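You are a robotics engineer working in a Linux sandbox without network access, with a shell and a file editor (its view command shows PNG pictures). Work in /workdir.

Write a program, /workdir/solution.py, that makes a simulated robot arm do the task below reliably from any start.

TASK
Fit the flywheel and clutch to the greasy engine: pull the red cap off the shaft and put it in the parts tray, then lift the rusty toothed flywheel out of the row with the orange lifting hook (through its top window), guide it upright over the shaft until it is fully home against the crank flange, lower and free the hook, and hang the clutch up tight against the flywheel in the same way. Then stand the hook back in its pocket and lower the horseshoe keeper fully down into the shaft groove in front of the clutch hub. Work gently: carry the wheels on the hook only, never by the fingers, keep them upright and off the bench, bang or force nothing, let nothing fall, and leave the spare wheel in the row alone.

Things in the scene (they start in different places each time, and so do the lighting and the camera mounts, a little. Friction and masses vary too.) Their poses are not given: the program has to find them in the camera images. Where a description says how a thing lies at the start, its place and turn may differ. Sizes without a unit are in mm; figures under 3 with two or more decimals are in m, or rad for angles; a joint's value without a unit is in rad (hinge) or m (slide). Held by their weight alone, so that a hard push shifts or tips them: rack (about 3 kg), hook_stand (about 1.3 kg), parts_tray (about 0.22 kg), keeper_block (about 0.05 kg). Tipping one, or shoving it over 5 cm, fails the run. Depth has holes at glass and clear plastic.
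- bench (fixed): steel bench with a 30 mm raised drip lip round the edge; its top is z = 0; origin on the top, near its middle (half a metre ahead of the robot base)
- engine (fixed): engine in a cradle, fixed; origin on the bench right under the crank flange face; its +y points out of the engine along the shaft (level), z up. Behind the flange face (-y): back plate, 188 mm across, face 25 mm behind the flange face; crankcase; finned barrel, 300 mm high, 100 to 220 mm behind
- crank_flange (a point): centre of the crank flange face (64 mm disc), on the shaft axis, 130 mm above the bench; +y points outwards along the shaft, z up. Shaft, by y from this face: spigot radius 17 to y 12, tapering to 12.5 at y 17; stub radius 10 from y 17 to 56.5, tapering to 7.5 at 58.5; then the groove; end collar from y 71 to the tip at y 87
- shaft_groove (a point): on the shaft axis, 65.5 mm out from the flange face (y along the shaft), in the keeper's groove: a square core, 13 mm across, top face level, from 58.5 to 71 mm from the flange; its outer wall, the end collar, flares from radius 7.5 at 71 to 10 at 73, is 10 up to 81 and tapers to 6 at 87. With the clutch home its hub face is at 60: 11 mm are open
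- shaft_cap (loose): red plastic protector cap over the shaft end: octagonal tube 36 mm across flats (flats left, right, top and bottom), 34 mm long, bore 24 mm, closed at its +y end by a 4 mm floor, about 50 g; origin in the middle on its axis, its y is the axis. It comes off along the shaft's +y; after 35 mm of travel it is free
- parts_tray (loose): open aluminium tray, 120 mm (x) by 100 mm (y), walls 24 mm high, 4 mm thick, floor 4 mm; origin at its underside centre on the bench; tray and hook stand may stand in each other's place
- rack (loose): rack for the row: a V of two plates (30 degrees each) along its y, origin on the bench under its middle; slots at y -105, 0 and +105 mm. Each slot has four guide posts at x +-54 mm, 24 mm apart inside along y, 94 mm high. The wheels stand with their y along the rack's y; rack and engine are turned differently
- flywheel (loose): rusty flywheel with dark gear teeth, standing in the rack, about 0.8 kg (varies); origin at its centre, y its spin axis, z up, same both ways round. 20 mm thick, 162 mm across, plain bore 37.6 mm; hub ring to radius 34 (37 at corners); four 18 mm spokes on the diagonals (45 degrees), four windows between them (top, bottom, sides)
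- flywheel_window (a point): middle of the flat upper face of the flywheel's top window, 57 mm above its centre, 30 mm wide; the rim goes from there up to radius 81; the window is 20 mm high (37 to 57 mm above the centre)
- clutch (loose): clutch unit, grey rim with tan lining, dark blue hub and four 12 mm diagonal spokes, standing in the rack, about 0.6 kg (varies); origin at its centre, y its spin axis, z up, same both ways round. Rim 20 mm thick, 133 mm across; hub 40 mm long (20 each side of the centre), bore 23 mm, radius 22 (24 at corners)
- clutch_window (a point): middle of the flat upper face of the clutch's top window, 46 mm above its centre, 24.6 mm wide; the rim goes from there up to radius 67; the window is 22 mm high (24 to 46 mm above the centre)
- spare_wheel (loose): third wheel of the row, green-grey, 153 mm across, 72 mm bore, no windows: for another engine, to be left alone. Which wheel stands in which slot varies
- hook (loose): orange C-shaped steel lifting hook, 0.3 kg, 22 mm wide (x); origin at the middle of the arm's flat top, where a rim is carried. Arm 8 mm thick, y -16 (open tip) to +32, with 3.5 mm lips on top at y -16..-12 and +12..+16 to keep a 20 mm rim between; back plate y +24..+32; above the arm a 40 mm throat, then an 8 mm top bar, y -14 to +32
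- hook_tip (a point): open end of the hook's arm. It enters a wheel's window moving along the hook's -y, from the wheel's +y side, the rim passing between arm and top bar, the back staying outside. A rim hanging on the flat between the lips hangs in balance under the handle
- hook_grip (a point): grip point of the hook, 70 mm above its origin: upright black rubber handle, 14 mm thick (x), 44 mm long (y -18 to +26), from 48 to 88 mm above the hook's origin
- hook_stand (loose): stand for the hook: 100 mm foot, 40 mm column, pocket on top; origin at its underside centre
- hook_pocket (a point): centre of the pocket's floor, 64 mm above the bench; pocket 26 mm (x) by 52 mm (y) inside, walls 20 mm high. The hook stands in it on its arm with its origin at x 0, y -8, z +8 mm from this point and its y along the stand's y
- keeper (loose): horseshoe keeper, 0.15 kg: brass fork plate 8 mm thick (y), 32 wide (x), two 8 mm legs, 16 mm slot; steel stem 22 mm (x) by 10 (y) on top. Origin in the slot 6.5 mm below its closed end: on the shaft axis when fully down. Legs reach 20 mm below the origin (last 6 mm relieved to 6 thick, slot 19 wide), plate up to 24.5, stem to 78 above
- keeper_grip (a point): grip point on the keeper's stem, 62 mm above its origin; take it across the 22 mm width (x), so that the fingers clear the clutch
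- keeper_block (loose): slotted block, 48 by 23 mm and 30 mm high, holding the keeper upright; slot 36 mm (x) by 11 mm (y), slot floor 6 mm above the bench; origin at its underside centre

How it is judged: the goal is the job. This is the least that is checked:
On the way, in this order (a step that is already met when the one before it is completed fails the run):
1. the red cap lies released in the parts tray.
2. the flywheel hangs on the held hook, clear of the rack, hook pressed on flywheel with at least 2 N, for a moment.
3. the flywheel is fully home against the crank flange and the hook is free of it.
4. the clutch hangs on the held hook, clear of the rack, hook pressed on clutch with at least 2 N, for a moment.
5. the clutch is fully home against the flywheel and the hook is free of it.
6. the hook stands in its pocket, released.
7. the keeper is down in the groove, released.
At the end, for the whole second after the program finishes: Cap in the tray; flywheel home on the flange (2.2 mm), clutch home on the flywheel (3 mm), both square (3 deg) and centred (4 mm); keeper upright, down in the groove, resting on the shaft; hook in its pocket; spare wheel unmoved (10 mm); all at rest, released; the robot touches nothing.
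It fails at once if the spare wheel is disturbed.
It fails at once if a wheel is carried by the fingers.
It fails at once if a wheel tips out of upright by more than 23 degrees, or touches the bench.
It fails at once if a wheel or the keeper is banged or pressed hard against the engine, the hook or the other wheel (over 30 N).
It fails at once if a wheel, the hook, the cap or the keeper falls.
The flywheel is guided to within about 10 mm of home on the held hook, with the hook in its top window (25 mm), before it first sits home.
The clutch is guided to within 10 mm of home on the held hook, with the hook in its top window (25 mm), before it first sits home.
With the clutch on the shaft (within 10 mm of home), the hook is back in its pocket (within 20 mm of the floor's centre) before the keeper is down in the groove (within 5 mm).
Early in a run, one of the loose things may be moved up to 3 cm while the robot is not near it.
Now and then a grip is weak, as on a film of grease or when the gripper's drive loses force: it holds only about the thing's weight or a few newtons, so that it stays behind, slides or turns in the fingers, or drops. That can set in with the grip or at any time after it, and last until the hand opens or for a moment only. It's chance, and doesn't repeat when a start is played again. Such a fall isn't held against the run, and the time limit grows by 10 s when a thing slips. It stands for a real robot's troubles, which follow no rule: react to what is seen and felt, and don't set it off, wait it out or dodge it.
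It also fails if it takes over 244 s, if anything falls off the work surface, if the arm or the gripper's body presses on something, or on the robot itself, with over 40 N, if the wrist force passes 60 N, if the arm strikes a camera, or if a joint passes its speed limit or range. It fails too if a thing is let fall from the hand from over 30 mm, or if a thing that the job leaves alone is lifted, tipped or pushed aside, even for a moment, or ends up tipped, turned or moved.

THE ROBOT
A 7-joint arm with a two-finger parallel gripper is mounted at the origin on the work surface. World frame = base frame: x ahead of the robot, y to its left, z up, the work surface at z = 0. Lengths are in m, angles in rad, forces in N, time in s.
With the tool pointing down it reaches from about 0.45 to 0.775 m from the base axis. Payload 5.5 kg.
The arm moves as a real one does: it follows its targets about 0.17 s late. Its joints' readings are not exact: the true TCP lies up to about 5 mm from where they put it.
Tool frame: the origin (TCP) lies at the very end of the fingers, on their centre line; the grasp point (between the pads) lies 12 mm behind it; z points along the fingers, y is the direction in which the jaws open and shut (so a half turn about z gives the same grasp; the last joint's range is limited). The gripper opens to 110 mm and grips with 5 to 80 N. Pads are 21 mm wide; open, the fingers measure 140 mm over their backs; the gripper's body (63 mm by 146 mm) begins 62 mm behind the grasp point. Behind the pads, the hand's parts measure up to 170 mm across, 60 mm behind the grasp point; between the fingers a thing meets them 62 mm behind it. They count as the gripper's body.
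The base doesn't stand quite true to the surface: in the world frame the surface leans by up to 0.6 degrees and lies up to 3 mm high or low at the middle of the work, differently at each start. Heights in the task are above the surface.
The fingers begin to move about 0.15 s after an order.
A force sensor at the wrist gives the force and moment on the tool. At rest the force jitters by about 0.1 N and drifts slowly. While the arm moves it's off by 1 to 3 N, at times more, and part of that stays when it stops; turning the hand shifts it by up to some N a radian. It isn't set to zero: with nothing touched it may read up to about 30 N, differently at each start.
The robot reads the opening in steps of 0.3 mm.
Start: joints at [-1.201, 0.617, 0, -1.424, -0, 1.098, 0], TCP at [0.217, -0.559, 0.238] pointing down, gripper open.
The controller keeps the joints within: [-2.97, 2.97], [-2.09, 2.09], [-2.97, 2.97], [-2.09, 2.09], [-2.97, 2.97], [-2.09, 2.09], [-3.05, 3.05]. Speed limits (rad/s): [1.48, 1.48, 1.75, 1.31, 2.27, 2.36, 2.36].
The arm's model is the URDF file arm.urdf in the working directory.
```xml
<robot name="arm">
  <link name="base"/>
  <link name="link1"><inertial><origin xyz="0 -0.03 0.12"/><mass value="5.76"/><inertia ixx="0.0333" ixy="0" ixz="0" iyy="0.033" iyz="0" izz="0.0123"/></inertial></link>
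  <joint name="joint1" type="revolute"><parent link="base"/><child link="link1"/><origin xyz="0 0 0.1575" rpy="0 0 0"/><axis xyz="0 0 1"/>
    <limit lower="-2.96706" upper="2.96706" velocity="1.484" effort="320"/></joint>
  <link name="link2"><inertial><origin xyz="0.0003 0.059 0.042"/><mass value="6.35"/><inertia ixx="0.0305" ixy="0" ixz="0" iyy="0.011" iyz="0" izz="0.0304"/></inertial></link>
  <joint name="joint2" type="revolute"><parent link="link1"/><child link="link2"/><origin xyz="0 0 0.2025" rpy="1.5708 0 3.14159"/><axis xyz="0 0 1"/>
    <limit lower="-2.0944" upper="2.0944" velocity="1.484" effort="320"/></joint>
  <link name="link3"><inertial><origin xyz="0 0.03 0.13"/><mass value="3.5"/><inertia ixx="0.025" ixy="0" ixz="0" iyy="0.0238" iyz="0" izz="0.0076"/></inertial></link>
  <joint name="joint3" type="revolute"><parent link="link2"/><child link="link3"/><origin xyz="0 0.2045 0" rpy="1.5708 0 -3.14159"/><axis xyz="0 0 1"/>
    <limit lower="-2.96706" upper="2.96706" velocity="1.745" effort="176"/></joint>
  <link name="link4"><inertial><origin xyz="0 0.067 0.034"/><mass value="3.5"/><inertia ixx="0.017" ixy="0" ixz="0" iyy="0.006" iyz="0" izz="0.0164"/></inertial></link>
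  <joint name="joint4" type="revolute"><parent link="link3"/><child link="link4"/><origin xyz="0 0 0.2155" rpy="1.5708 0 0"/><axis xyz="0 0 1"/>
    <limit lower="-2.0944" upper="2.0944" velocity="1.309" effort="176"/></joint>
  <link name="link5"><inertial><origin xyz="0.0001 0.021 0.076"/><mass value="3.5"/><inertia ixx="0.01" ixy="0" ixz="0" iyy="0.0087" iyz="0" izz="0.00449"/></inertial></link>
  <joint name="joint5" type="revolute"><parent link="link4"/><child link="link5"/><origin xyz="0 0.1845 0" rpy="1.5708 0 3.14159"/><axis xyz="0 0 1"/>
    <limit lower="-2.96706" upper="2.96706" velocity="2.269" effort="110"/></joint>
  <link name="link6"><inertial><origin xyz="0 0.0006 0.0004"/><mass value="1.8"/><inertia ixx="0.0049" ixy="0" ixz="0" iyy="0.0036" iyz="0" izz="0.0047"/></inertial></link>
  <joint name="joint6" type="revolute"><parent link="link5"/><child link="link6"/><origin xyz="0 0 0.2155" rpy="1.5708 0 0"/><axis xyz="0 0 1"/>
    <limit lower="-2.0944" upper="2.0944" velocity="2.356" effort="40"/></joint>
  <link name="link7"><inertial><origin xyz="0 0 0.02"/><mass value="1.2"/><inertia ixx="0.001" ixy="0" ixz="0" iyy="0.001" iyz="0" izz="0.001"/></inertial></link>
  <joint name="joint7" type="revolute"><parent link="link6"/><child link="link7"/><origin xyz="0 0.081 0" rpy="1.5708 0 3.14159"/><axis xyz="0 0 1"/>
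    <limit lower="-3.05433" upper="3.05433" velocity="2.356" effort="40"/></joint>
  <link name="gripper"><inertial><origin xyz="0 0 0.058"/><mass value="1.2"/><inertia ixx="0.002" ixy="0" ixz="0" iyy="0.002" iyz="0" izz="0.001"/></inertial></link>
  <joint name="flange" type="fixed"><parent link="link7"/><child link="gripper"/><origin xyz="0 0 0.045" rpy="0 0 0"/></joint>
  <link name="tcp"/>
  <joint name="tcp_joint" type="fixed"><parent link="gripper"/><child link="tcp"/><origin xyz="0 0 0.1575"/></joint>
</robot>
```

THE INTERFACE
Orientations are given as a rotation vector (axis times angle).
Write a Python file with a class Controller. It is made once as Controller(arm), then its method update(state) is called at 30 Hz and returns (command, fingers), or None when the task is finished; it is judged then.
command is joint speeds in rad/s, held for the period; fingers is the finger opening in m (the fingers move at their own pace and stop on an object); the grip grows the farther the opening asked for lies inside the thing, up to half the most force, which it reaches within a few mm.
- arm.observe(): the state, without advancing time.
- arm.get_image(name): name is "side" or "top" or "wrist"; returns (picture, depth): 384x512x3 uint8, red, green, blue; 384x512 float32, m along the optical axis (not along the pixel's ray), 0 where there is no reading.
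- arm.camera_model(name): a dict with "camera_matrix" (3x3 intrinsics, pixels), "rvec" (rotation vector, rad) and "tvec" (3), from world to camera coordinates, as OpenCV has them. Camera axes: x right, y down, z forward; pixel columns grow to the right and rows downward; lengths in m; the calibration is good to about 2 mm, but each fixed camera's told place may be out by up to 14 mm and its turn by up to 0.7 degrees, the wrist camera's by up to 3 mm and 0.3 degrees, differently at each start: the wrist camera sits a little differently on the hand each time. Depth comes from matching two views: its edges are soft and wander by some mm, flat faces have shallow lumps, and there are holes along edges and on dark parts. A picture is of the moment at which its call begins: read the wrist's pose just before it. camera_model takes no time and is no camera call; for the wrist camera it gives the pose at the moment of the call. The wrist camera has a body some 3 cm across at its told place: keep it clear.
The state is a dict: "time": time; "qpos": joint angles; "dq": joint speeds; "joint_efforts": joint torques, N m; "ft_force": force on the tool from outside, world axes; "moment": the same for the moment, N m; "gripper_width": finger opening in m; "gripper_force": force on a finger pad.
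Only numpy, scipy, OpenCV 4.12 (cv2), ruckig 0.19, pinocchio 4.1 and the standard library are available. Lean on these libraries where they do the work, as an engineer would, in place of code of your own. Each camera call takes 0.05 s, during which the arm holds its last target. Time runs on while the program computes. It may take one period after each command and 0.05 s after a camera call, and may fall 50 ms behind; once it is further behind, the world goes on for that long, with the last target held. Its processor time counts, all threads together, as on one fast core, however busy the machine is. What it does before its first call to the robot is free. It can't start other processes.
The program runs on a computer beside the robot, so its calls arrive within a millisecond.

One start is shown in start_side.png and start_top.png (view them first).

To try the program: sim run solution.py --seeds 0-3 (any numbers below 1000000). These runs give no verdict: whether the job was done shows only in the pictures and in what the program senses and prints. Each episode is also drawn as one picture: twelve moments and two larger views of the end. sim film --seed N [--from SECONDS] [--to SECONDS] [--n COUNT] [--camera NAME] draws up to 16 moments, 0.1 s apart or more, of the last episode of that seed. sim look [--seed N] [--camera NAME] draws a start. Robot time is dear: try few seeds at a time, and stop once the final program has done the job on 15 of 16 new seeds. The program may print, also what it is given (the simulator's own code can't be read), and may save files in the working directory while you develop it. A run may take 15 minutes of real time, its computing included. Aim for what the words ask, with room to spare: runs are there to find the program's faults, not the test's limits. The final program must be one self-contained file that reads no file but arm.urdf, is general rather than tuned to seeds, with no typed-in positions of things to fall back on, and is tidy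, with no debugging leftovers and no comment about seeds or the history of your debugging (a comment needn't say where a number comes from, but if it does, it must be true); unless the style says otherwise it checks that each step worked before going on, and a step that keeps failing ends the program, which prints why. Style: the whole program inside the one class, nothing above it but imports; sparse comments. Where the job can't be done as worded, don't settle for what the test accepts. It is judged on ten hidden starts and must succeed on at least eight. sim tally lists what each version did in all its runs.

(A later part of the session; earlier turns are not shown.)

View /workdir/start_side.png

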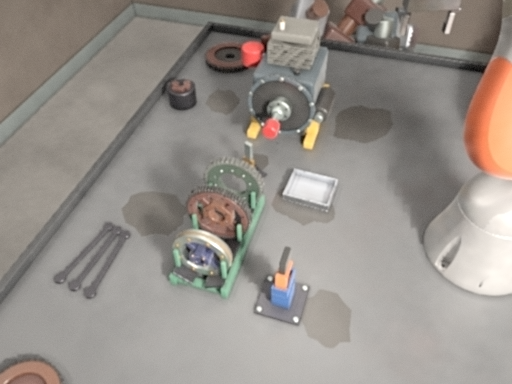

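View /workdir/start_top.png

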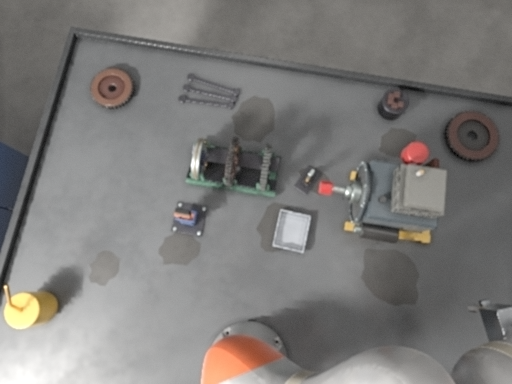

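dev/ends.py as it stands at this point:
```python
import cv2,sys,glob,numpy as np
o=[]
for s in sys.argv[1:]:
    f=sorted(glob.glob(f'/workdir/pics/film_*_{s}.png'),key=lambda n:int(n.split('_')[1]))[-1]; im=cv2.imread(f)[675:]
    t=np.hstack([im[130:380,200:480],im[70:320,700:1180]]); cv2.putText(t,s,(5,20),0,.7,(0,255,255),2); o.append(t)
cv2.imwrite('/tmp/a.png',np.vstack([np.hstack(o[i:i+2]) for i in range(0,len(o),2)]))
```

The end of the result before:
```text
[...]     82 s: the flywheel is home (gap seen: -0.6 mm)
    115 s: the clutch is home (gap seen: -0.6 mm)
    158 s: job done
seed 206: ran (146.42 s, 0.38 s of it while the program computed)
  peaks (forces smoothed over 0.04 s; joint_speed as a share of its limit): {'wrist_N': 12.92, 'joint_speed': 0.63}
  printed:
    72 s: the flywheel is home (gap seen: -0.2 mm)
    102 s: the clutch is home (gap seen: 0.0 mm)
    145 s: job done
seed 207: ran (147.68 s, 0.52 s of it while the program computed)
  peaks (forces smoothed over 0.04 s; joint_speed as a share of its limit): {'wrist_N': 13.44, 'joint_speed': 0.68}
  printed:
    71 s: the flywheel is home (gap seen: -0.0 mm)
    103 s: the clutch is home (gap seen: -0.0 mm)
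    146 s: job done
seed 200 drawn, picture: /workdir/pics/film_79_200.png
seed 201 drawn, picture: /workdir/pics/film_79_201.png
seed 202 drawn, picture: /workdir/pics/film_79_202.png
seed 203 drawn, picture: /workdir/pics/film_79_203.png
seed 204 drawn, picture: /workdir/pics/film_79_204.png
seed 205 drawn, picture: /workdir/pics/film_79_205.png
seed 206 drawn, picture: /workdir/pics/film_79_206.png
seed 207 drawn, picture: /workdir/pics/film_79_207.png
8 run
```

```bash
cd /workdir && python3 dev/ends.py 200 201 202 203 204 205 206 207 && cp /tmp/a.png /tmp/a1.png; sim run solution.py --seeds 208-215 2>&1 | tail -150
```

View /tmp/a1.png

View /workdir/pics/film_79_203.png

```text
seed 208: ran (150.7 s, 0.53 s of it while the program computed)
  peaks (forces smoothed over 0.04 s; joint_speed as a share of its limit): {'wrist_N': 13.4, 'joint_speed': 0.63}
  printed:
    61 s: seating the flywheel: it caught on the shaft
    64 s: seating the flywheel: it caught on the shaft
    76 s: the flywheel is home (gap seen: 0.2 mm)
    105 s: the clutch is home (gap seen: 0.0 mm)
    149 s: job done
seed 209: ran (149.02 s, 0.4 s of it while the program computed)
  peaks (forces smoothed over 0.04 s; joint_speed as a share of its limit): {'wrist_N': 12.74, 'joint_speed': 0.67}
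  printed:
    74 s: the flywheel is home (gap seen: 0.1 mm)
    105 s: the clutch is home (gap seen: 0.0 mm)
    148 s: job done
seed 210: ran (149.68 s, 0.42 s of it while the program computed)
  peaks (forces smoothed over 0.04 s; joint_speed as a share of its limit): {'wrist_N': 11.59, 'joint_speed': 0.63}
  printed:
    76 s: the flywheel is home (gap seen: 0.3 mm)
    105 s: the clutch is home (gap seen: 0.2 mm)
    148 s: job done
seed 211: ran (173.98 s, 0.58 s of it while the program computed)
  peaks (forces smoothed over 0.04 s; joint_speed as a share of its limit): {'wrist_N': 11.98, 'joint_speed': 0.63}
  printed:
    74 s: the flywheel is home (gap seen: -0.4 mm)
    105 s: the clutch is home (gap seen: -0.2 mm)
    133 s: fitting the keeper: it fell from the fingers
    142 s: the keeper has moved 7 mm in the fingers
    144 s: fitting the keeper: it slipped in the fingers
    173 s: job done
seed 212: ran (152.42 s, 0.48 s of it while the program computed)
  peaks (forces smoothed over 0.04 s; joint_speed as a share of its limit): {'wrist_N': 12.41, 'joint_speed': 0.63}
  printed:
    78 s: the flywheel is home (gap seen: -1.3 mm)
    108 s: the clutch is home (gap seen: -1.1 mm)
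    151 s: job done
seed 213: ran (145.42 s, 0.42 s of it while the program computed)
  peaks (forces smoothed over 0.04 s; joint_speed as a share of its limit): {'wrist_N': 11.01, 'joint_speed': 0.63}
  printed:
    23 s: the cap has moved 5 mm in the fingers
    71 s: the flywheel is home (gap seen: -0.2 mm)
    101 s: the clutch is home (gap seen: -0.4 mm)
    144 s: job done
seed 214: ran (167.53 s, 0.53 s of it while the program computed)
  peaks (forces smoothed over 0.04 s; joint_speed as a share of its limit): {'wrist_N': 12.02, 'joint_speed': 0.66}
  printed:
    71 s: the flywheel is home (gap seen: -0.6 mm)
    124 s: the clutch is home (gap seen: -0.3 mm)
    166 s: job done
seed 215: ran (146.45 s, 0.45 s of it while the program computed)
  peaks (forces smoothed over 0.04 s; joint_speed as a share of its limit): {'wrist_N': 12.69, 'joint_speed': 0.63}
  printed:
    71 s: the flywheel is home (gap seen: -0.4 mm)
    102 s: the clutch is home (gap seen: -0.5 mm)
    145 s: job done
seed 208 drawn, picture: /workdir/pics/film_87_208.png
seed 209 drawn, picture: /workdir/pics/film_87_209.png
seed 210 drawn, picture: /workdir/pics/film_87_210.png
seed 211 drawn, picture: /workdir/pics/film_87_211.png
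seed 212 drawn, picture: /workdir/pics/film_87_212.png
seed 213 drawn, picture: /workdir/pics/film_87_213.png
seed 214 drawn, picture: /workdir/pics/film_87_214.png
seed 215 drawn, picture: /workdir/pics/film_87_215.png
8 run
```

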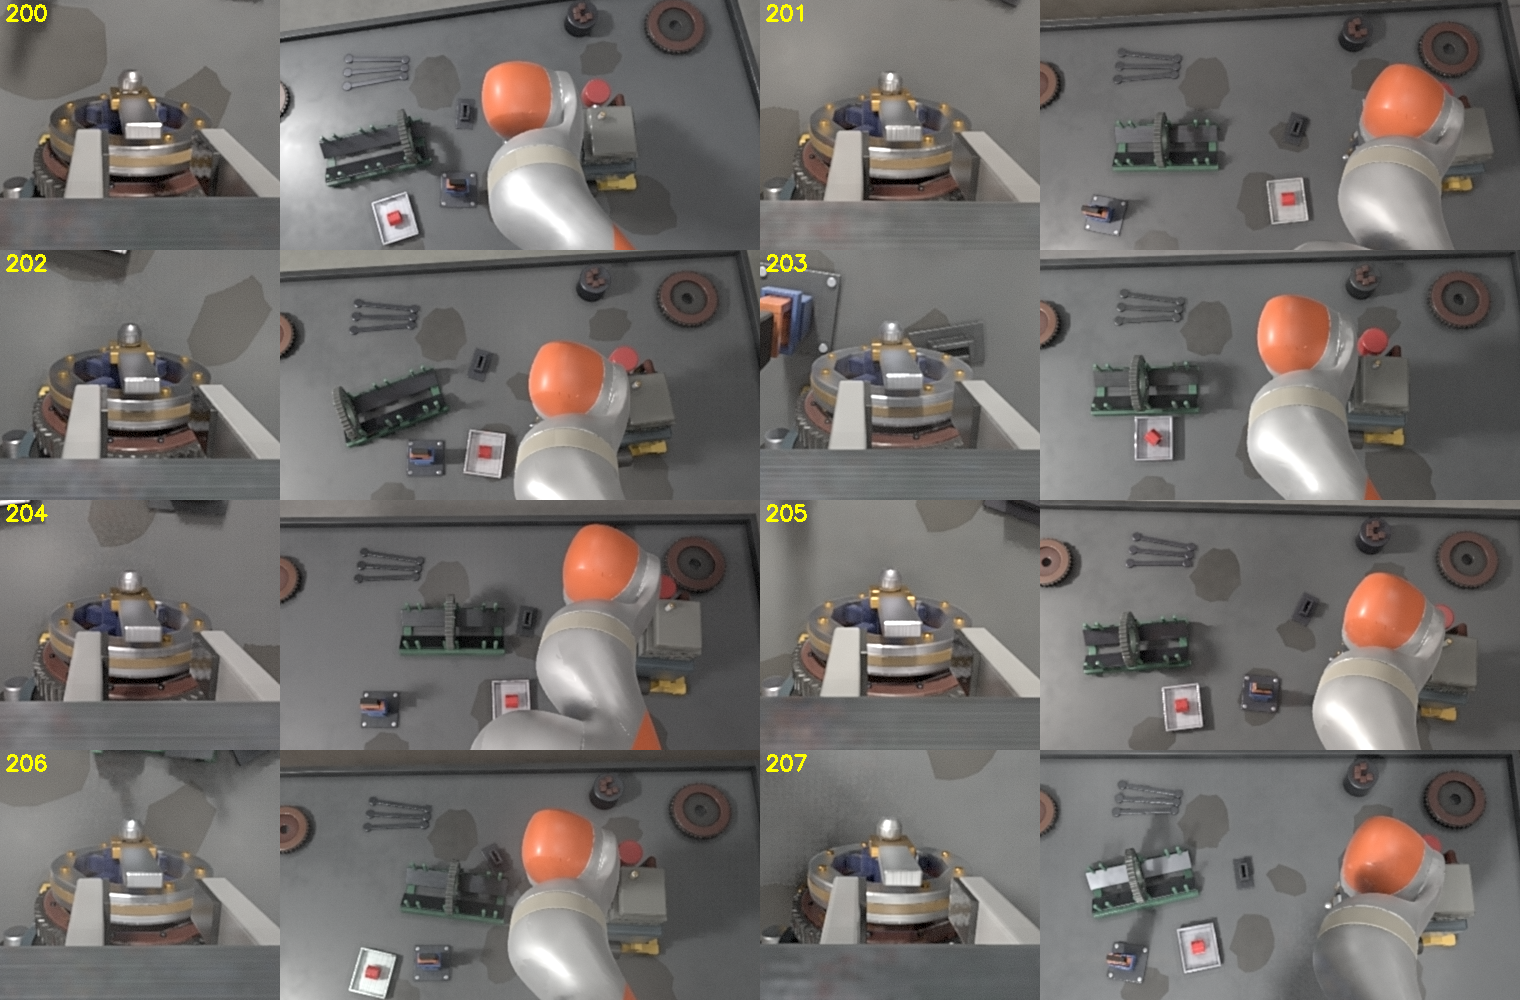

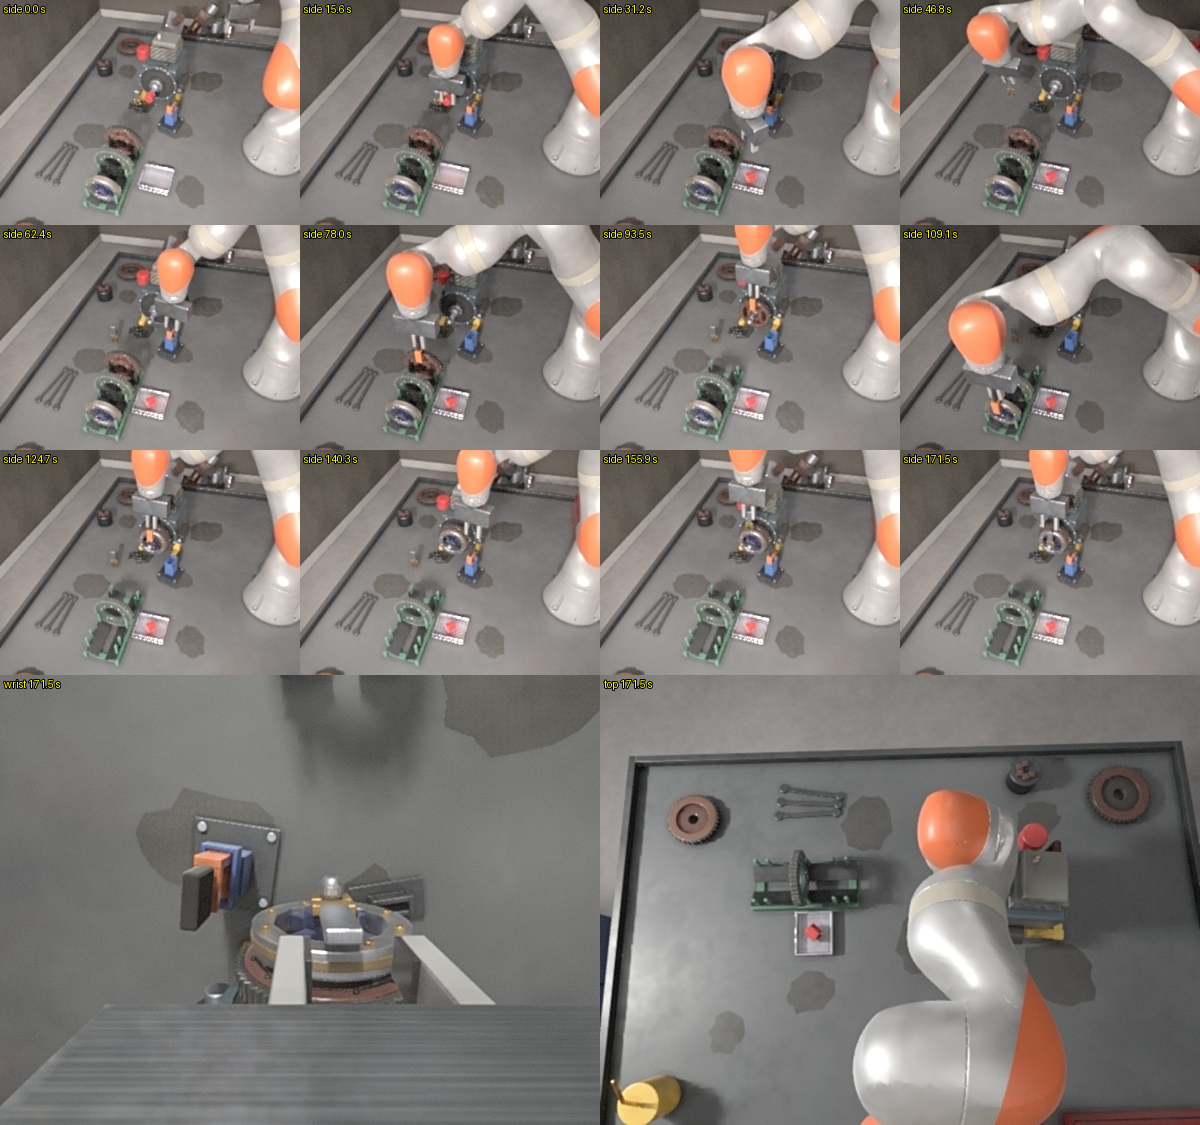

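```bash
cd /workdir && python3 dev/ends.py 208 209 210 211 212 213 214 215; sim tally | tail -40; sim film --seed 211 --from 124 --to 146 --n 16 --camera wrist; sim film --seed 214 --from 72 --to 124 --n 16 --camera side
```

View /tmp/a.png

```text
version 1, dev/cap0.py: 8 runs, on seeds 0-7; peak wrist force 0 N, highest fall 0 mm, largest shift of a thing to be left alone 0 mm
version 2, dev/cap1.py: 2 runs, on seeds 3-4; peak wrist force 3 N, highest fall 0 mm, largest shift of a thing to be left alone 0 mm
version 3, dev/cap2.py: 16 runs, on seeds 4-19; peak wrist force 5 N, highest fall 0 mm, largest shift of a thing to be left alone 0 mm
version 4, dev/run.py: 6 runs, on seeds 3-7; peak wrist force 31 N, highest fall 1 mm, largest shift of a thing to be left alone 7 mm
version 5, dev/run.py: 12 runs, on seeds 5-16; peak wrist force 14 N, highest fall 1 mm, largest shift of a thing to be left alone 0 mm
version 6, dev/fault.py: 4 runs, on seeds 3,7-8; peak wrist force 17 N, highest fall 218 mm, largest shift of a thing to be left alone 0 mm
version 7, dev/faultcap.py: 3 runs, on seeds 10-12; peak wrist force 14 N, highest fall 199 mm, largest shift of a thing to be left alone 0 mm
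version 8, dev/run.py: 4 runs, on seeds 4,18; peak wrist force 12 N, highest fall 1 mm, largest shift of a thing to be left alone 18 mm
version 9, solution.py: 16 runs, on seeds 100-115; peak wrist force 13 N, highest fall 1 mm, largest shift of a thing to be left alone 2 mm
version 10, solution.py as it stands: 16 runs, on seeds 200-215; peak wrist force 14 N, highest fall 1 mm, largest shift of a thing to be left alone 2 mm
picture: /workdir/pics/part_5_211.png
picture: /workdir/pics/part_6_214.png
```

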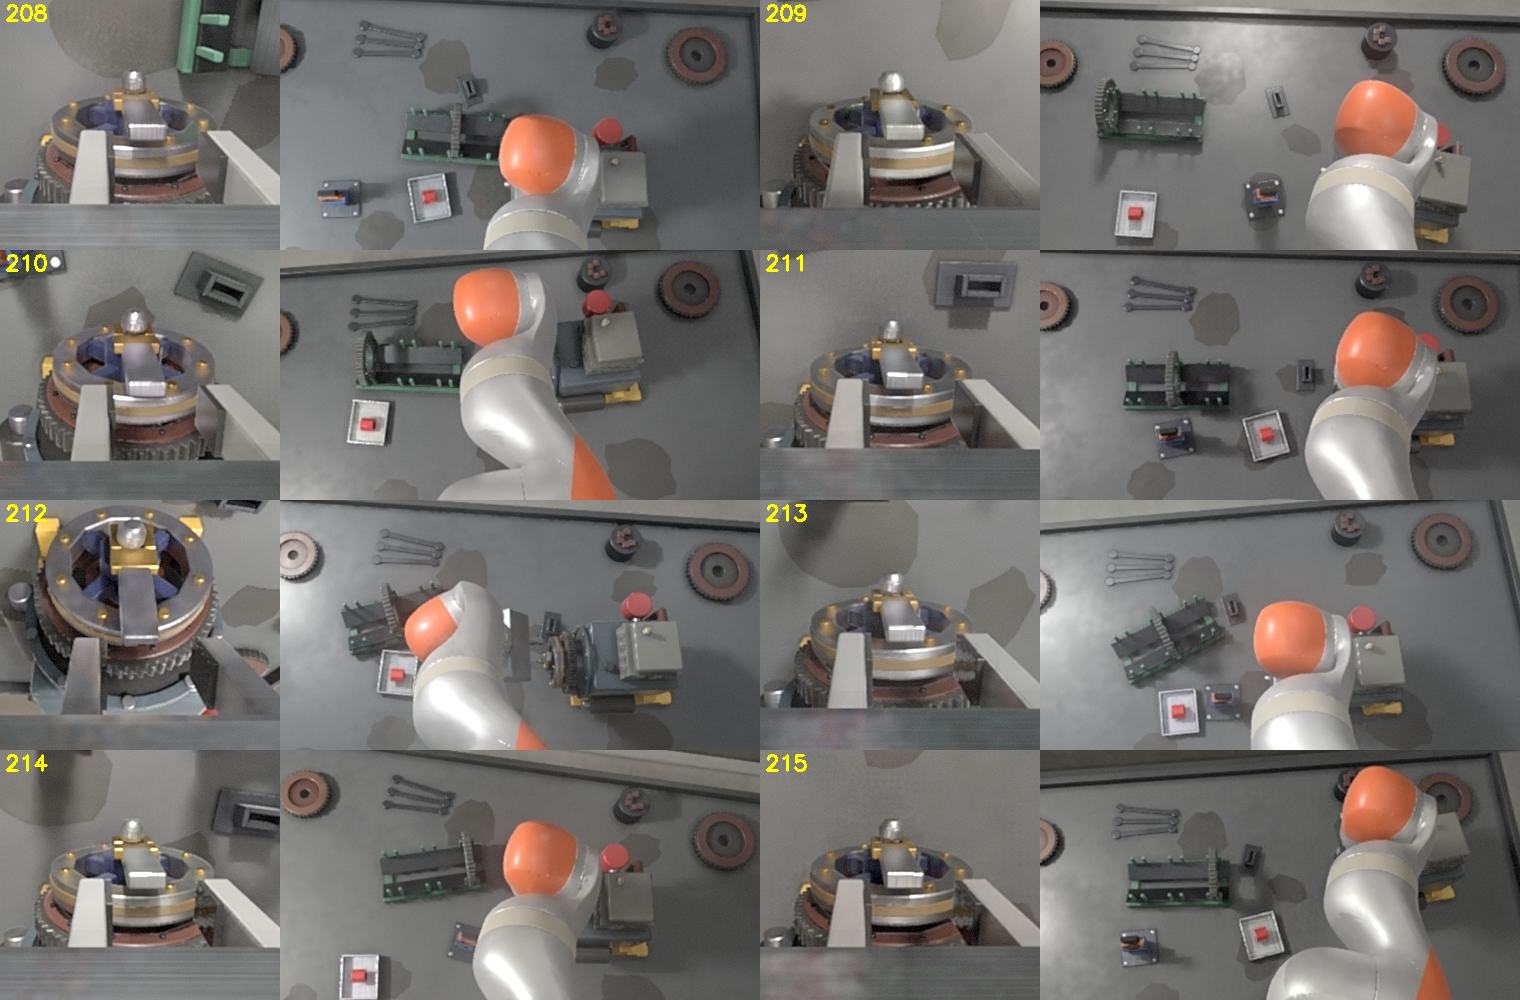

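View /workdir/pics/part_5_211.png

View /workdir/pics/part_6_214.png

```bash
cd /workdir && sed -n 1,560p solution.py
```

```bash
cd /workdir && sed -n 561,1127p solution.py | head -c 29000
```

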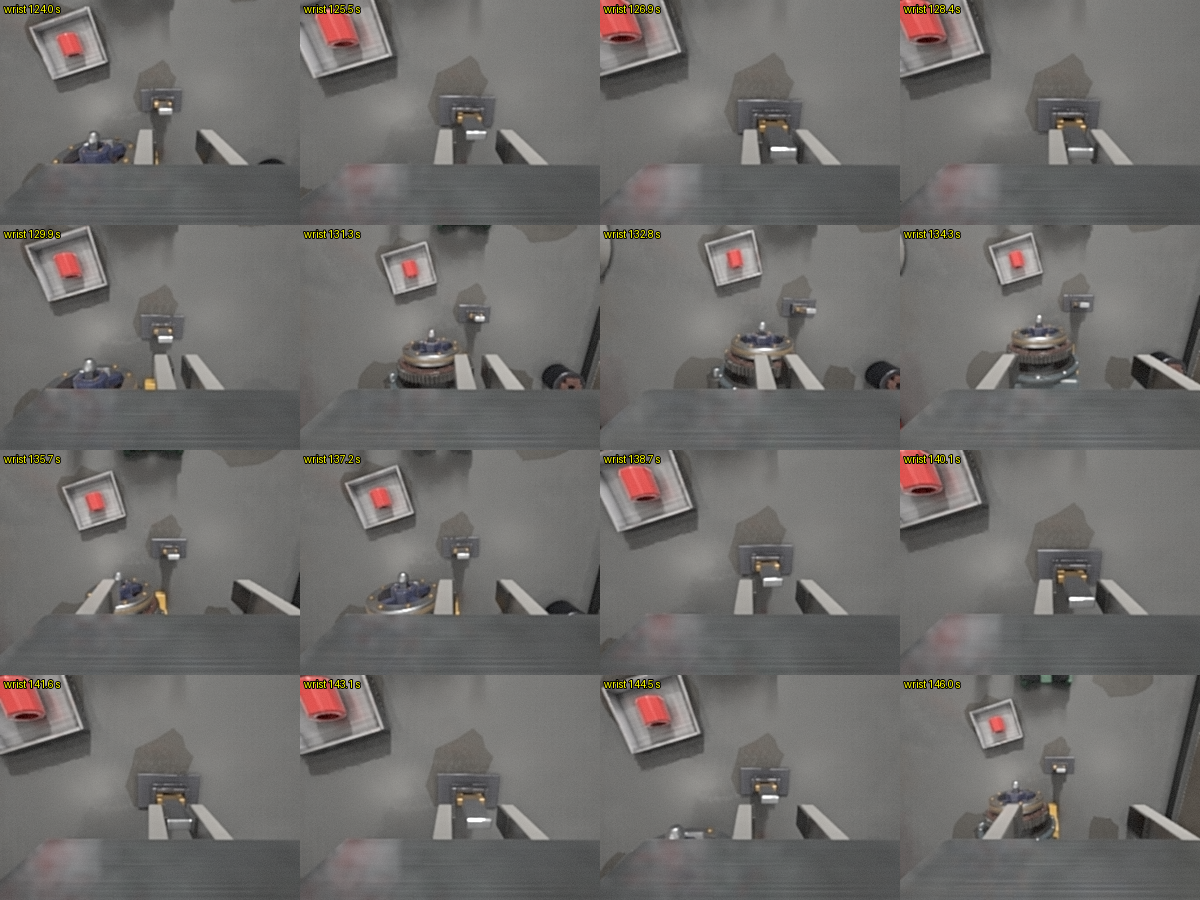

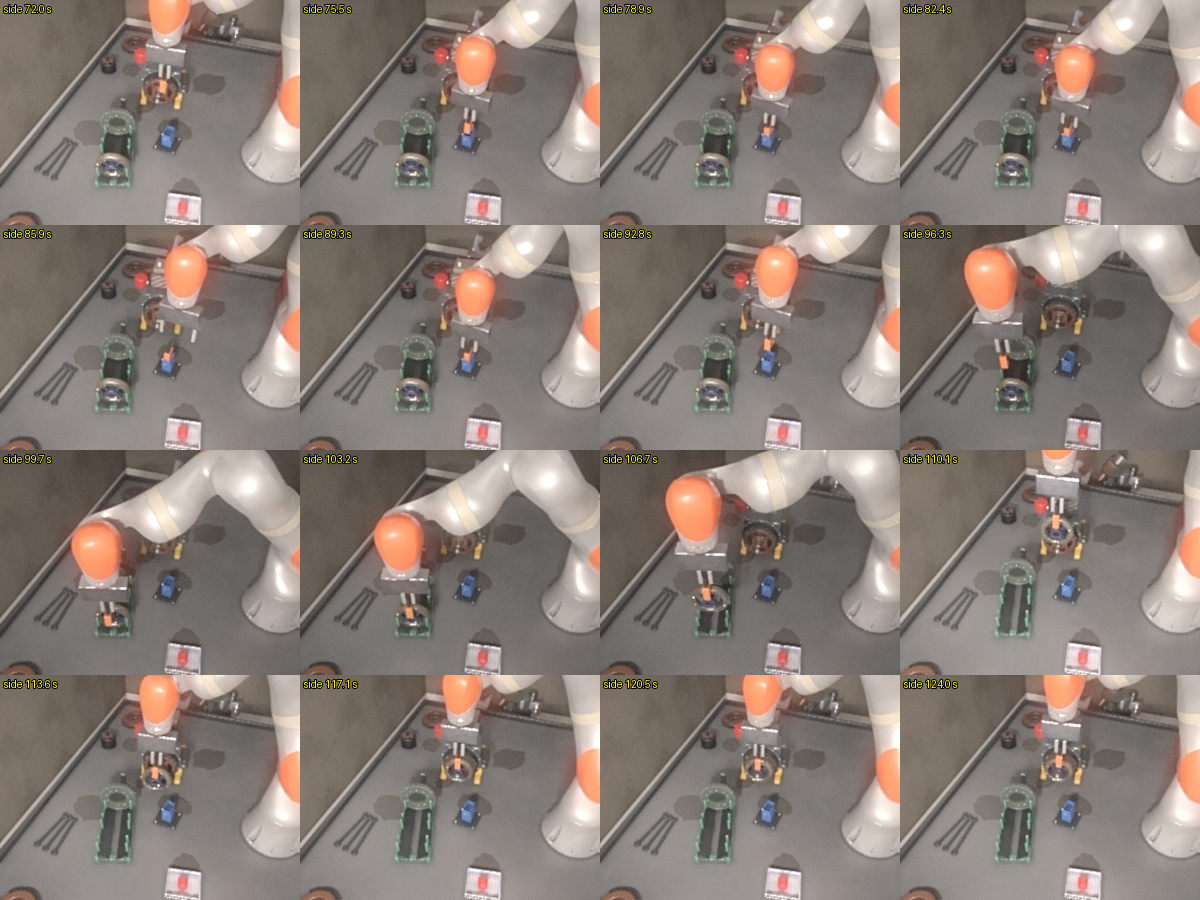

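```text
from collections import deque
from functools import partial
from types import SimpleNamespace

import cv2
import numpy as np
import pinocchio as pin
from ruckig import InputParameter, Ruckig, Trajectory
from scipy import ndimage
from scipy.optimize import least_squares
from scipy.spatial import KDTree


class Controller:
    """Fits flywheel, clutch and keeper to the engine.

    Units are mm, degrees and N, except for joints (rad). Poses are 4x4 matrices. The "hand" frame lies
    at the TCP, with x along the jaws, y towards the wrist camera and z back up the fingers. Whatever
    takes time is a generator that yields one joint target per control period.
    """

    PERIOD = 1 / 30
    JOINT_RANGE = np.array([2.97, 2.09, 2.97, 2.09, 2.97, 2.09, 3.05]) - 0.015
    JOINT_SPEED = np.array([1.48, 1.48, 1.75, 1.31, 2.27, 2.36, 2.36])
    MOVING_JOINTS = [0, 1, 3, 4, 5, 6]
    TOOL_TO_HAND = np.array([[0., -1, 0, 0], [-1, 0, 0, 0], [0, 0, -1, 0], [0, 0, 0, 1]])
    SHOULDER = np.array([0, 0, 360.])
    WRIST_IN_HAND = np.array([0, 0, 283.5])
    WRIST_REACH = (420, 806)
    X, Y, Z, RX, RY, RZ = range(6)

    # Radii: radius (outline as the camera sees it), face (full-thickness rim), envelope (room to leave), seat (shaft
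    # under the bore). home: the centre's distance from the flange. racked: the centre's height in the rack.
    FLYWHEEL = SimpleNamespace(name="flywheel", radius=78, face=71, window=57, hub=34, bore=18.8, half_length=10,
                               spoke=18, seat=17, home=10, racked=102, envelope=84)
    CLUTCH = SimpleNamespace(name="clutch", radius=65.3, face=65.3, window=46, hub=22, bore=11.5, half_length=20,
                             spoke=12, seat=10, home=40, racked=85, envelope=70)
    SHAFT_HEIGHT = 130
    SHAFT_TIP = 87
    CAP_ON_SHAFT = 75
    GROOVE = 65.5
    HOOK_HEIGHT = 72
    KEEPER_LEGS = 20
    KEEPER_IN_BLOCK = 26
    ROW_TOP = 186
    POST_TOP = 94
    TIP_GAP = 4  # between the shaft's tip and a wheel that comes down in front of it
    HOOK_DROP = 8  # from the top of a window to the hook's flat while it goes in or out
    HOOK_CLEAR = 40  # from a wheel's middle plane to the withdrawn hook
    HOOK_GRIP = (0, -4, -54)  # the hook's origin in the hand
    TOUCH_SPEED = 1.5  # the arm is stiff: a rigid touch peaks at some 4 N for each mm/s

    def __init__(self, arm):
        self.arm = arm
        self.model = pin.buildModelFromUrdf("arm.urdf")
        self.data = self.model.createData()
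        self.tcp = self.model.getFrameId("tcp")
        self.state = None
        self.target = None
        self.opening = 110.
        self.forces = deque(maxlen=6)
        self.mount = np.eye(4)
        self.poses = {}
        self.survey_views = []
        self.keeper_height = self.KEEPER_IN_BLOCK
        self.hook_in_hand = None
        self.hanging = None
        self.steps = self.job()

    def update(self, state):
        self.state = state
        self.forces.append(np.array(state["ft_force"]))
        if self.target is None:
            self.target = np.array(state["qpos"])
        try:
            wanted = next(self.steps)
        except StopIteration:
            self.report("job done")
            return None
        except RuntimeError as reason:
            self.report(f"stopped, because {reason}")
            return None
        speeds = (wanted - self.target) / self.PERIOD
        speeds /= max(1, np.max(np.abs(speeds) / (0.85 * self.JOINT_SPEED)))
        self.target = self.target + speeds * self.PERIOD
        return speeds, self.opening / 1000

    def report(self, text):
        print(f"{self.state['time']:.0f} s: {text}")

    def note_slip(self, name, before, after):
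        moved = np.linalg.norm((after - before)[:3, 3])
        if moved > 2.5:
            self.report(f"the {name} has moved {moved:.0f} mm in the fingers")

    # The job

    def job(self):
        self.calibrate_camera()
        yield from self.retry("surveying the bench", self.survey)
        yield from self.retry("measuring the engine", self.measure_engine)
        yield from self.retry("putting the cap in the tray", self.stow_cap)
        yield from self.retry("making way for the wheels", self.make_way)
        for wheel in (self.FLYWHEEL, self.CLUTCH):
            yield from self.retry(f"lifting the {wheel.name}", self.lift_wheel, wheel)
            yield from self.carry_wheel(wheel)
            yield from self.retry(f"seating the {wheel.name}", self.seat_wheel, wheel)
        yield from self.retry("standing the hook in its pocket", self.return_hook)
        yield from self.retry("fitting the keeper", self.fit_keeper)

    def retry(self, what, step, *arguments):
        """A step returns None when it has worked, and otherwise what went wrong."""
        for _ in range(4):
            trouble = yield from step(*arguments)
            if trouble is None:
                return
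            self.report(f"{what}: {trouble}")
        raise RuntimeError(f"{what} keeps failing: {trouble}")

    def overview(self):
        views = []
        for y in (-170, 60, 290):
            yield from self.travel(self.frame(540, y, 380), 380)
            views.append(self.look())
        return views

    def survey(self):
        self.survey_views = yield from self.overview()
        for name in ("engine", "flywheel", "clutch", "hook", "tray", "keeper"):
            if self.spot(name, self.survey_views, anywhere=True) is None:
                return f"cannot find the {name}"

    def measure_engine(self):
        engine = self.poses["engine"]
        yield from self.travel(engine @ self.frame(25, 100, 95, rx=-22), 260)
        views = [self.look()]
        engine, _ = self.fit(self.capped_engine_shape, engine, self.near_shaft(engine, views), gates=(15, 8, 4))
        views.append((yield from self.look_from(engine @ self.frame(25, 45, 60))))
        engine = self.standing(views[1], engine, self.SHAFT_HEIGHT)
        engine, count = self.fit(self.engine_shape, engine, self.near_shaft(engine, views, 52), gates=(5, 3, 2))
        if count < 1500:
            return "the shaft is not where it was seen"
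        self.poses["engine"] = engine
        self.poses["cap"] = engine @ self.frame(y=self.CAP_ON_SHAFT)

    # The cap

    def stow_cap(self):
        if not self.holds(36):
            cap = yield from self.search_cap()
            if cap is None:
                return "it is not to be seen"
            if self.in_tray(cap):
                return None
            on_shaft = np.linalg.norm(self.local(self.poses["engine"], cap[:3, 3])[::2]) < 8
            trouble = yield from (self.pull_cap(cap) if on_shaft else self.pick_cap(cap))
            if trouble:
                yield from self.let_go(50, 190)
                return trouble
        return (yield from self.place_cap())

    def search_cap(self):
        self.opening = 110.
        yield from self.wait(0.5)
        if self.spot("cap", [self.look()]) is None:
            if self.spot("cap", (yield from self.overview()), anywhere=True) is None:
                return None
            x, y, _ = self.poses["cap"][:3, 3]
            yield from self.travel(self.frame(x, y - 25, 330), 380)
            return self.spot("cap", [self.look()])
        return self.poses["cap"]

    def in_tray(self, cap):
        x, y, z = np.abs(self.local(self.poses["tray"], cap[:3, 3]))
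        return x < 42 and y < 32 and z < 27

    def held_cap(self):
        """The cap's pose in the hand, or None if it has gone."""
        if not self.holds(36):
            return None
        view = self.look()
        reds = [self.only(view, self.red(view))]
        starts = [view.hand @ self.frame(y=y, z=11, rx=tilt) for y, tilt in ((0, 0), (-15, 0), (0, 90))]
        cap, count = self.best_fit(self.cap_shape, starts, reds, (self.Y, self.Z, self.RX), (15, 6, 3))
        if count < 200:
            return None
        self.note_slip("cap", starts[0], cap)
        return np.linalg.inv(view.hand) @ cap

    def pull_cap(self, cap):
        engine = self.poses["engine"]
        grasp = engine @ self.frame(*self.local(engine, cap[:3, 3])) @ self.frame(z=-11)
        self.opening = 56.
        yield from self.go(grasp @ self.frame(z=45))
        yield from self.go(grasp, 80)
        if not (yield from self.grip(36)):
            return "the fingers missed it"
        along = self.local(engine, cap[:3, 3])[1]
        free = self.SHAFT_TIP + 17 + 5
        while along < free:
            yield from self.go(self.shifted(self.hand(), engine, y=free + 4 - along), 30, 20)
            held = self.held_cap()
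            if held is not None:
                along = self.local(engine, (self.hand() @ held)[:3, 3])[1]
            if held is None or along < self.SHAFT_TIP - 3:
                return "it slipped in the fingers"

    def pick_cap(self, cap):
        view = self.look()
        yaw = (self.yaw(cap) + 45) % 90 - 45
        grasps = [self.frame(*cap[:3, 3], rz=yaw + turn) @ self.frame(rx=tilt) @ self.frame(z=-8)
                  for tilt in (0, -20, 20) for turn in (0, -90, 90)]
        grasp = self.roomy(grasps, [self.only(view, np.linalg.norm(view.points - cap[:3, 3], axis=1) > 31)], 50)
        if grasp is None:
            raise RuntimeError("there is no room for the hand around the fallen cap")
        self.opening = 50.
        yield from self.approach(grasp, 40)
        yield from self.go(grasp, 15, 4)
        if not (yield from self.grip(36)):
            return "the fingers missed it"
        yield from self.go(grasp @ self.frame(z=100), 150)

    def place_cap(self):
        views = []
        for y in (-85, 5):
            yield from self.travel(self.poses["tray"] @ self.frame(y=y, z=275), 275)
            views.append(self.look())
            if not self.holds(36):
                return "it fell from the fingers"
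        tray = self.spot("tray", views[:1])
        if tray is None:
            return "the tray is not to be seen"
        floors = [tray @ self.frame(x, y, 4, rz=turn) for turn in (0, 20, -20, 45, -45, -70, -90)
                  for x in (0, -9, 9) for y in (0, -14, 14)]
        place = self.roomy([floor @ self.frame(z=7) for floor in floors],
                           [self.only(view, (view.height > 30) & (view.height < 225)) for view in views], 46)
        if place is None:
            raise RuntimeError("there is no room for the hand over the tray")
        yield from self.approach(place, 45)
        held = self.held_cap()
        if held is None:
            yield from self.let_go(46, 190)
            return "it fell from the fingers"
        corners = self.world(held, np.array([(0, y, z) for y in (-17, 17) for z in (-18, 18)]))
        place = place @ self.frame(z=-7 - min(corners[:, 2].min(), -2))
        yield from self.go(place @ self.frame(z=7), 60)
        if not (yield from self.touch(place @ self.frame(z=2.5), 5)):
            yield from self.touch(place @ self.frame(z=-1.5))
        yield from self.let_go(46, 190)
        cap = self.spot("cap", [self.look()], anywhere=True)
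        if cap is None or not self.in_tray(cap):
            return "it does not lie in the tray"

    # The hook

    def take_hook(self):
        self.opening = 110.
        yield from self.travel(self.poses["hook"] @ self.frame(-25, 0, 140), 230)
        views = [self.look()]
        hook = self.spot("hook", views)
        if hook is None:
            return "it is not on its stand"
        views.append((yield from self.look_from(hook @ self.frame(70, 5, 135))))
        self.poses["stand"], _ = self.fit(self.stand_shape, hook, views)
        hook, _ = self.fit(self.hook_shape, hook, views, gates=(5, 3, 2))
        held = self.frame(*self.HOOK_GRIP)
        grasp = self.hand_for(hook, held)
        self.opening = 36.
        yield from self.go(grasp @ self.frame(z=80))
        yield from self.go(grasp, 120)
        if (yield from self.grip(14)):
            self.hook_in_hand = held
            yield from self.go(grasp @ self.frame(z=8), 25)
            if self.measure_hook(self.look()) and self.hook_is_firm():
                yield from self.go(grasp @ self.frame(z=28), 60)
                return None
            if self.hook_in_hand is not None:
                yield from self.touch(self.hook_at(hook), 4)
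        self.hook_in_hand = None
        yield from self.let_go(36, 80)
        return "it slipped in the fingers"

    def measure_hook(self, view):
        """Updates the hook's place in the hand. Returns False if it is not there."""
        if not self.holds(14):
            self.hook_in_hand = None
            return False
        near = self.only(view, np.abs(self.local(view.hand, view.points)[:, 0]) < 12)
        before = view.hand @ self.hook_in_hand
        free = (self.Y, self.Z, self.RX)
        hook, count = self.fit(self.hook_shape, before, [near], free, (6, 3, 1.5))
        if count < 2800:
            starts = [view.hand @ self.frame(z=12, rx=tilt) @ self.frame(*self.HOOK_GRIP) @ self.frame(z=-12 - slide)
                      for tilt in (0, -15, 15) for slide in (0, 12, 24)]
            hook, count = self.best_fit(self.hook_shape, starts, [near], free, (10, 4, 1.5))
        if count < 1000:
            raise RuntimeError("the hook's place in the fingers cannot be made out")
        self.note_slip("hook", before, hook)
        self.hook_in_hand = np.linalg.inv(view.hand) @ hook
        return True

    def need_hook(self, view):
        if not self.measure_hook(view):
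            raise RuntimeError("the hook has slid out of the fingers at the wheel")

    def hook_is_firm(self):
        moved = np.linalg.norm(self.hook_in_hand[:3, 3] - self.HOOK_GRIP)
        return moved < 2.5 and self.state["gripper_force"] > 25

    def ready_hook(self):
        """Ends with the hook firmly in the hand. A grip that has slipped is renewed at the stand."""
        if self.hook_in_hand is not None and not self.hook_is_firm():
            yield from self.retry("standing the hook down for a new grip", self.return_hook)
        if self.hook_in_hand is None:
            yield from self.retry("taking the hook", self.take_hook)

    def hook_at(self, pose, **offset):
        return self.hand_for(pose @ self.frame(**offset), self.hook_in_hand)

    def return_hook(self):
        if self.hook_in_hand is None:
            yield from self.retry("taking the hook", self.take_hook)
        yield from self.travel(self.hook_at(self.poses["stand"], x=25, y=-50, z=75), 285)
        view = self.look()
        if not self.measure_hook(view):
            return "it fell from the fingers"
        stand, count = self.fit(self.stand_shape, self.poses["stand"], [self.only(view, self.off_hand(view))],
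                                gates=(12, 6, 3, 2))
        if count < 500:
            return "the stand is not where it was"
        if np.linalg.norm((stand - self.poses["stand"])[:3, 3]) > 2.5:
            self.poses["stand"] = stand
        stand = self.poses["hook"] = self.poses["stand"]
        yield from self.go(self.hook_at(stand, z=50))
        if not self.measure_hook(self.look()):
            return "it fell from the fingers"
        yield from self.go(self.hook_at(stand, z=24), 100)
        for z, speed in ((17, 4), (2, 15)):
            if (yield from self.touch(self.hook_at(stand, z=z), speed, 3)):
                yield from self.go(self.shifted(self.hand(), stand, z=30), 60, 40)
                return "it caught on the pocket"
        yield from self.touch(self.hook_at(stand, z=-2))
        self.hook_in_hand = None
        yield from self.let_go(36, 75)
        view = self.look()
        hook, count = self.fit(self.hook_shape, stand, [self.only(view, self.off_hand(view))])
        if count < 300 or np.linalg.norm(self.local(stand, hook[:3, 3])) > 4:
            return "it does not stand on the pocket's floor"

    # The wheels

    def fit_wheel(self, wheel, pose, views, free=(X, Y, Z, RX, RZ), gates=(6, 3, 2)):
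        views = [self.only(view, self.off_hand(view) & ~self.green(view) & (view.height > 55)) for view in views]
        return self.fit(partial(self.wheel_shape, wheel=wheel), pose, views, free, gates)

    def lift_wheel(self, wheel):
        yield from self.ready_hook()
        over = self.ROW_TOP + 90 - wheel.racked
        yield from self.travel(self.poses[wheel.name] @ self.frame(20, -50, over), 285)
        views = [self.look()]
        if not (self.measure_hook(views[0]) and self.hook_is_firm()):
            return "the hook slipped in the fingers"
        pose = self.spot(wheel.name, views)
        if pose is None:
            return "it is not in the rack"
        views.append((yield from self.look_from(pose @ self.frame(0, self.HOOK_CLEAR, over - 10))))
        if not (self.measure_hook(views[1]) and self.hook_is_firm()):
            return "the hook slipped in the fingers"
        pose, _ = self.fit_wheel(wheel, pose, views, (self.X, self.Y, self.Z, self.RZ))
        pose, count = self.fit_wheel(wheel, pose, views, gates=(3, 2))
        if count < 1500:
            return "it is not seen well enough"
        trouble = yield from self.hook_into(wheel, self.standing(views[1], pose @ self.frame(z=wheel.window)), 4)
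        if trouble:
            yield from self.rise(285)
        return trouble

    def hook_into(self, wheel, window, lift):
        """Enters the window from the front and raises the wheel a little. On failure the hook is out again."""
        yield from self.go(self.hook_at(window, y=self.HOOK_CLEAR, z=45))
        yield from self.go(self.hook_at(window, y=self.HOOK_CLEAR, z=-self.HOOK_DROP), 100, 8)
        if not (self.measure_hook(self.look()) and self.hook_is_firm()):
            return "the hook slipped in the fingers"
        for y, speed in ((29, 40), (22, 6), (0, 25)):
            if (yield from self.feel(self.hook_at(window, y=y, z=-self.HOOK_DROP), speed, 2.5)):
                yield from self.withdraw_hook(window)
                return "the hook touched something on its way into the window"
        unloaded = yield from self.weigh()
        yield from self.go(self.hook_at(window, z=-2), 20)
        yield from self.go(self.hook_at(window, z=lift), 4, 22)
        weight = (unloaded - (yield from self.weigh()))[2]
        self.need_hook(self.look())
        if weight > 3 and self.hook_is_firm():
            self.hanging = SimpleNamespace(weight=weight, pose=self.hook_in_hand @ self.frame(z=-wheel.window))
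            return None
        yield from self.unhook(window)
        return "it does not hang on the hook" if self.hook_is_firm() else "the hook slipped in the fingers"

    def unhook(self, window):
        yield from self.go(self.hook_at(window, z=-1), 3, 22)
        self.hanging = None
        self.need_hook(self.look())
        yield from self.go(self.hook_at(window, z=-self.HOOK_DROP), 12, 22)
        yield from self.withdraw_hook(window)

    def withdraw_hook(self, window):
        for _ in range(3):
            self.need_hook(self.look())
            y = self.local(window, (self.hand() @ self.hook_in_hand)[:3, 3])[1]
            yield from self.go(self.hook_at(window, y=y, z=-self.HOOK_DROP), 10, 22)
            if not (yield from self.feel(self.hook_at(window, y=self.HOOK_CLEAR, z=-self.HOOK_DROP), 30, 3)):
                return
        raise RuntimeError("the hook does not come free of the window")

    def measure_hanging(self, wheel):
        """Updates the wheel's pose relative to the hand's target, which takes in the arm's sag under the load."""
        yield from self.wait(0.15)
        view = self.look()
        self.need_hook(view)
        pose = view.hand @ self.hook_in_hand @ self.frame(z=-wheel.window)
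        pose, count = self.fit_wheel(wheel, pose, [view], (self.X, self.Y, self.RZ))
        if count < 800:
            raise RuntimeError(f"the {wheel.name} no longer hangs on the hook")
        self.hanging.pose = np.linalg.inv(self.hand()) @ pose

    def wheel_at(self, **offset):
        return self.hand_for(self.poses["engine"] @ self.frame(**offset), self.hanging.pose)

    def entry_y(self, wheel):
        return self.SHAFT_TIP + self.TIP_GAP + wheel.half_length

    def carry_wheel(self, wheel):
        engine, lifted = self.poses["engine"], self.hand() @ self.hanging.pose
        height = self.ROW_TOP + wheel.envelope + 12
        inwards = max(0, 1.2 * (np.hypot(*lifted[:2, 3]) - 715))  # the reach shortens higher up
        if inwards:
            yield from self.carry(wheel, lifted @ self.frame(z=self.POST_TOP + wheel.envelope - wheel.racked), 150)
        yield from self.carry(wheel, lifted @ self.frame(x=-inwards, z=height - wheel.racked), 150)
        yield from self.carry(wheel, engine @ self.frame(y=self.entry_y(wheel), z=height - self.SHAFT_HEIGHT), 300)
        yield from self.carry(wheel, engine @ self.frame(y=self.entry_y(wheel)), 150)

    def carry(self, wheel, goal, speed):
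        """A jolt stops the move. It goes on only if the wheel is then seen and felt to hang freely."""
        loaded, limit = self.force(6), self.hanging.weight / 2 + 2
        for _ in range(3):
            jolted = yield from self.feel(self.hand_for(goal, self.hanging.pose), speed, limit, 350)
            yield from self.measure_hanging(wheel)
            if not jolted:
                return
            if np.linalg.norm(self.force(6) - loaded) > 4:
                break
        raise RuntimeError(f"the {wheel.name} has met an obstacle")

    def seat_wheel(self, wheel):
        engine = self.poses["engine"]
        home = engine @ self.frame(y=wheel.home, z=wheel.seat - wheel.bore)
        if self.hanging is None:
            trouble = yield from self.rehook_on_shaft(wheel)
            if trouble:
                return trouble
        yield from self.measure_hanging(wheel)
        carried = self.hook_in_hand
        arrived = yield from self.slide_wheel(wheel)
        view = self.look()
        self.need_hook(view)
        if (carried - self.hook_in_hand)[2, 3] > 2:
            # The hook has sunk in the fingers, so the wheel rests on the shaft.
            along = self.local(engine, (self.hand() @ self.hanging.pose)[:3, 3])[1]
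            resting = engine @ self.frame(y=along + 3, z=10 - wheel.bore)
            resting, _ = self.fit_wheel(wheel, resting, [view], (self.X, self.Y, self.Z, self.RZ), (10, 5, 2))
            window = self.window_on_shaft(wheel, resting)
            self.hanging = None
            yield from self.withdraw_hook(window)
        elif arrived:
            x, y, _ = self.local(home, (self.hand() @ self.hook_in_hand)[:3, 3])
            resting, window = home, home @ self.frame(x, y, wheel.window)
            yield from self.unhook(window)
        else:
            yield from self.go(self.shifted(self.hand(), engine, y=6), 15, 30)
            return "it caught on the shaft"

        view = yield from self.look_from(self.hook_at(window, x=-10, y=self.HOOK_CLEAR, z=35))
        self.measure_hook(view)
        self.poses[wheel.name], count = self.fit_wheel(wheel, resting, [view], gates=(12, 6, 3, 2))
        if count < 500:
            raise RuntimeError(f"the {wheel.name} is not to be seen on the shaft")
        error = np.linalg.inv(home) @ self.poses[wheel.name]
        if error[1, 3] > 1.5 or np.hypot(error[0, 3], error[2, 3]) > 3 or error[1, 1] < np.cos(np.radians(2)):
            return f"it is not home and square, with a gap of {error[1, 3]:.1f} mm"
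        self.report(f"the {wheel.name} is home (gap seen: {error[1, 3]:.1f} mm)")

    def slide_wheel(self, wheel):
        """Guides the hanging wheel along the shaft and lightly against its seat. Returns False if it catches before."""
        along = self.local(self.poses["engine"], (self.hand() @ self.hanging.pose)[:3, 3])[1]
        yield from self.go(self.wheel_at(y=along), 5, 22)
        for y, speed in ((self.entry_y(wheel) - 14, 15), (wheel.home + 20, 35), (wheel.home + 2, 12)):
            if y < along and (yield from self.feel(self.wheel_at(y=y), speed, 4)):
                return False
        yield from self.feel(self.wheel_at(y=wheel.home - 1.5), 4, 4)
        return True

    def window_on_shaft(self, wheel, pose):
        engine = self.poses["engine"]
        return engine @ self.frame(*self.local(engine, (pose @ self.frame(z=wheel.window))[:3, 3]))

    def rehook_on_shaft(self, wheel):
        engine, pose = self.poses["engine"], self.poses[wheel.name]
        yield from self.ready_hook()
        window = self.window_on_shaft(wheel, pose)
        yield from self.travel(self.hook_at(window, y=self.HOOK_CLEAR, z=45), 285)
        return (yield from self.hook_into(wheel, window, max(1, -self.local(engine, pose[:3, 3])[2])))

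    # The keeper

    def way_clearance(self, keeper):
        """The least distance from the keeper to a wheel on its way down in front of the shaft and along it."""
        x, y, z = np.meshgrid(np.linspace(-11, 11, 7), (-5, 0, 5), (78, 60))
        p = self.local(self.poses["engine"], self.world(keeper, np.c_[x.ravel(), y.ravel(), z.ravel()]))
        return min(self.disc(p, radius, (0, self.entry_y(wheel) + half)).min() for wheel in (self.FLYWHEEL, self.CLUTCH)
                   for radius, half in ((wheel.envelope, 10), (wheel.hub + 3, wheel.half_length)))

    def make_way(self):
        """If the keeper stands in the wheels' path, stands it on clear bench. Its block is low enough to stay."""
        if self.way_clearance(self.poses["keeper"]) > 45:
            return None
        keeper, views = yield from self.view_keeper()
        if self.way_clearance(keeper) > 3:
            return None
        self.report("the keeper stands in the wheels' way")
        held = yield from self.take_keeper(keeper, views)
        if held is None:
            return "the keeper slipped in the fingers"
        place = self.clear_place(keeper, held, self.survey_views + views)
        yield from self.travel(self.hand_for(place @ self.frame(z=150), held), 320)
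        place = self.standing(self.look(), place, self.KEEPER_LEGS)
        for z, speed in ((35, 250), (4, 50)):
            held = self.held_keeper(held)
            if held is None:
                return "the keeper fell from the fingers"
            yield from self.go(self.hand_for(place @ self.frame(z=z), held), speed)
        yield from self.touch(self.hand_for(place @ self.frame(z=-2), held))
        yield from self.let_go(40, 50)
        self.poses["keeper"], self.keeper_height = place, self.KEEPER_LEGS
        if not self.keeper_stands_at(place):
            raise RuntimeError("the keeper does not stand where it was put down")

    def clear_place(self, keeper, held, views):
        things = np.vstack([view.points[(view.height > 5) & self.off_hand(view)] for view in views])
        tree = KDTree(things[:, :2])
        places = [self.standing(views[-1], self.frame(x, y), self.KEEPER_LEGS)
                  for x in range(400, 740, 20) for y in range(-240, 460, 20)
                  if 470 < np.hypot(x, y) < 740 and tree.query_ball_point((x, y), 70, return_length=True) < 10]
        places = [place for place in places
                  if self.way_clearance(place) > 60 and self.local(self.poses["engine"], place[:3, 3])[1] > 60]
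        places.sort(key=lambda place: np.linalg.norm((place - keeper)[:3, 3]))
        for place in places:
            if self.roomy([self.hand_for(place, held)], views, 40, least=35) is not None:
                return place
        raise RuntimeError("there is no clear bench on which to stand the keeper")
```

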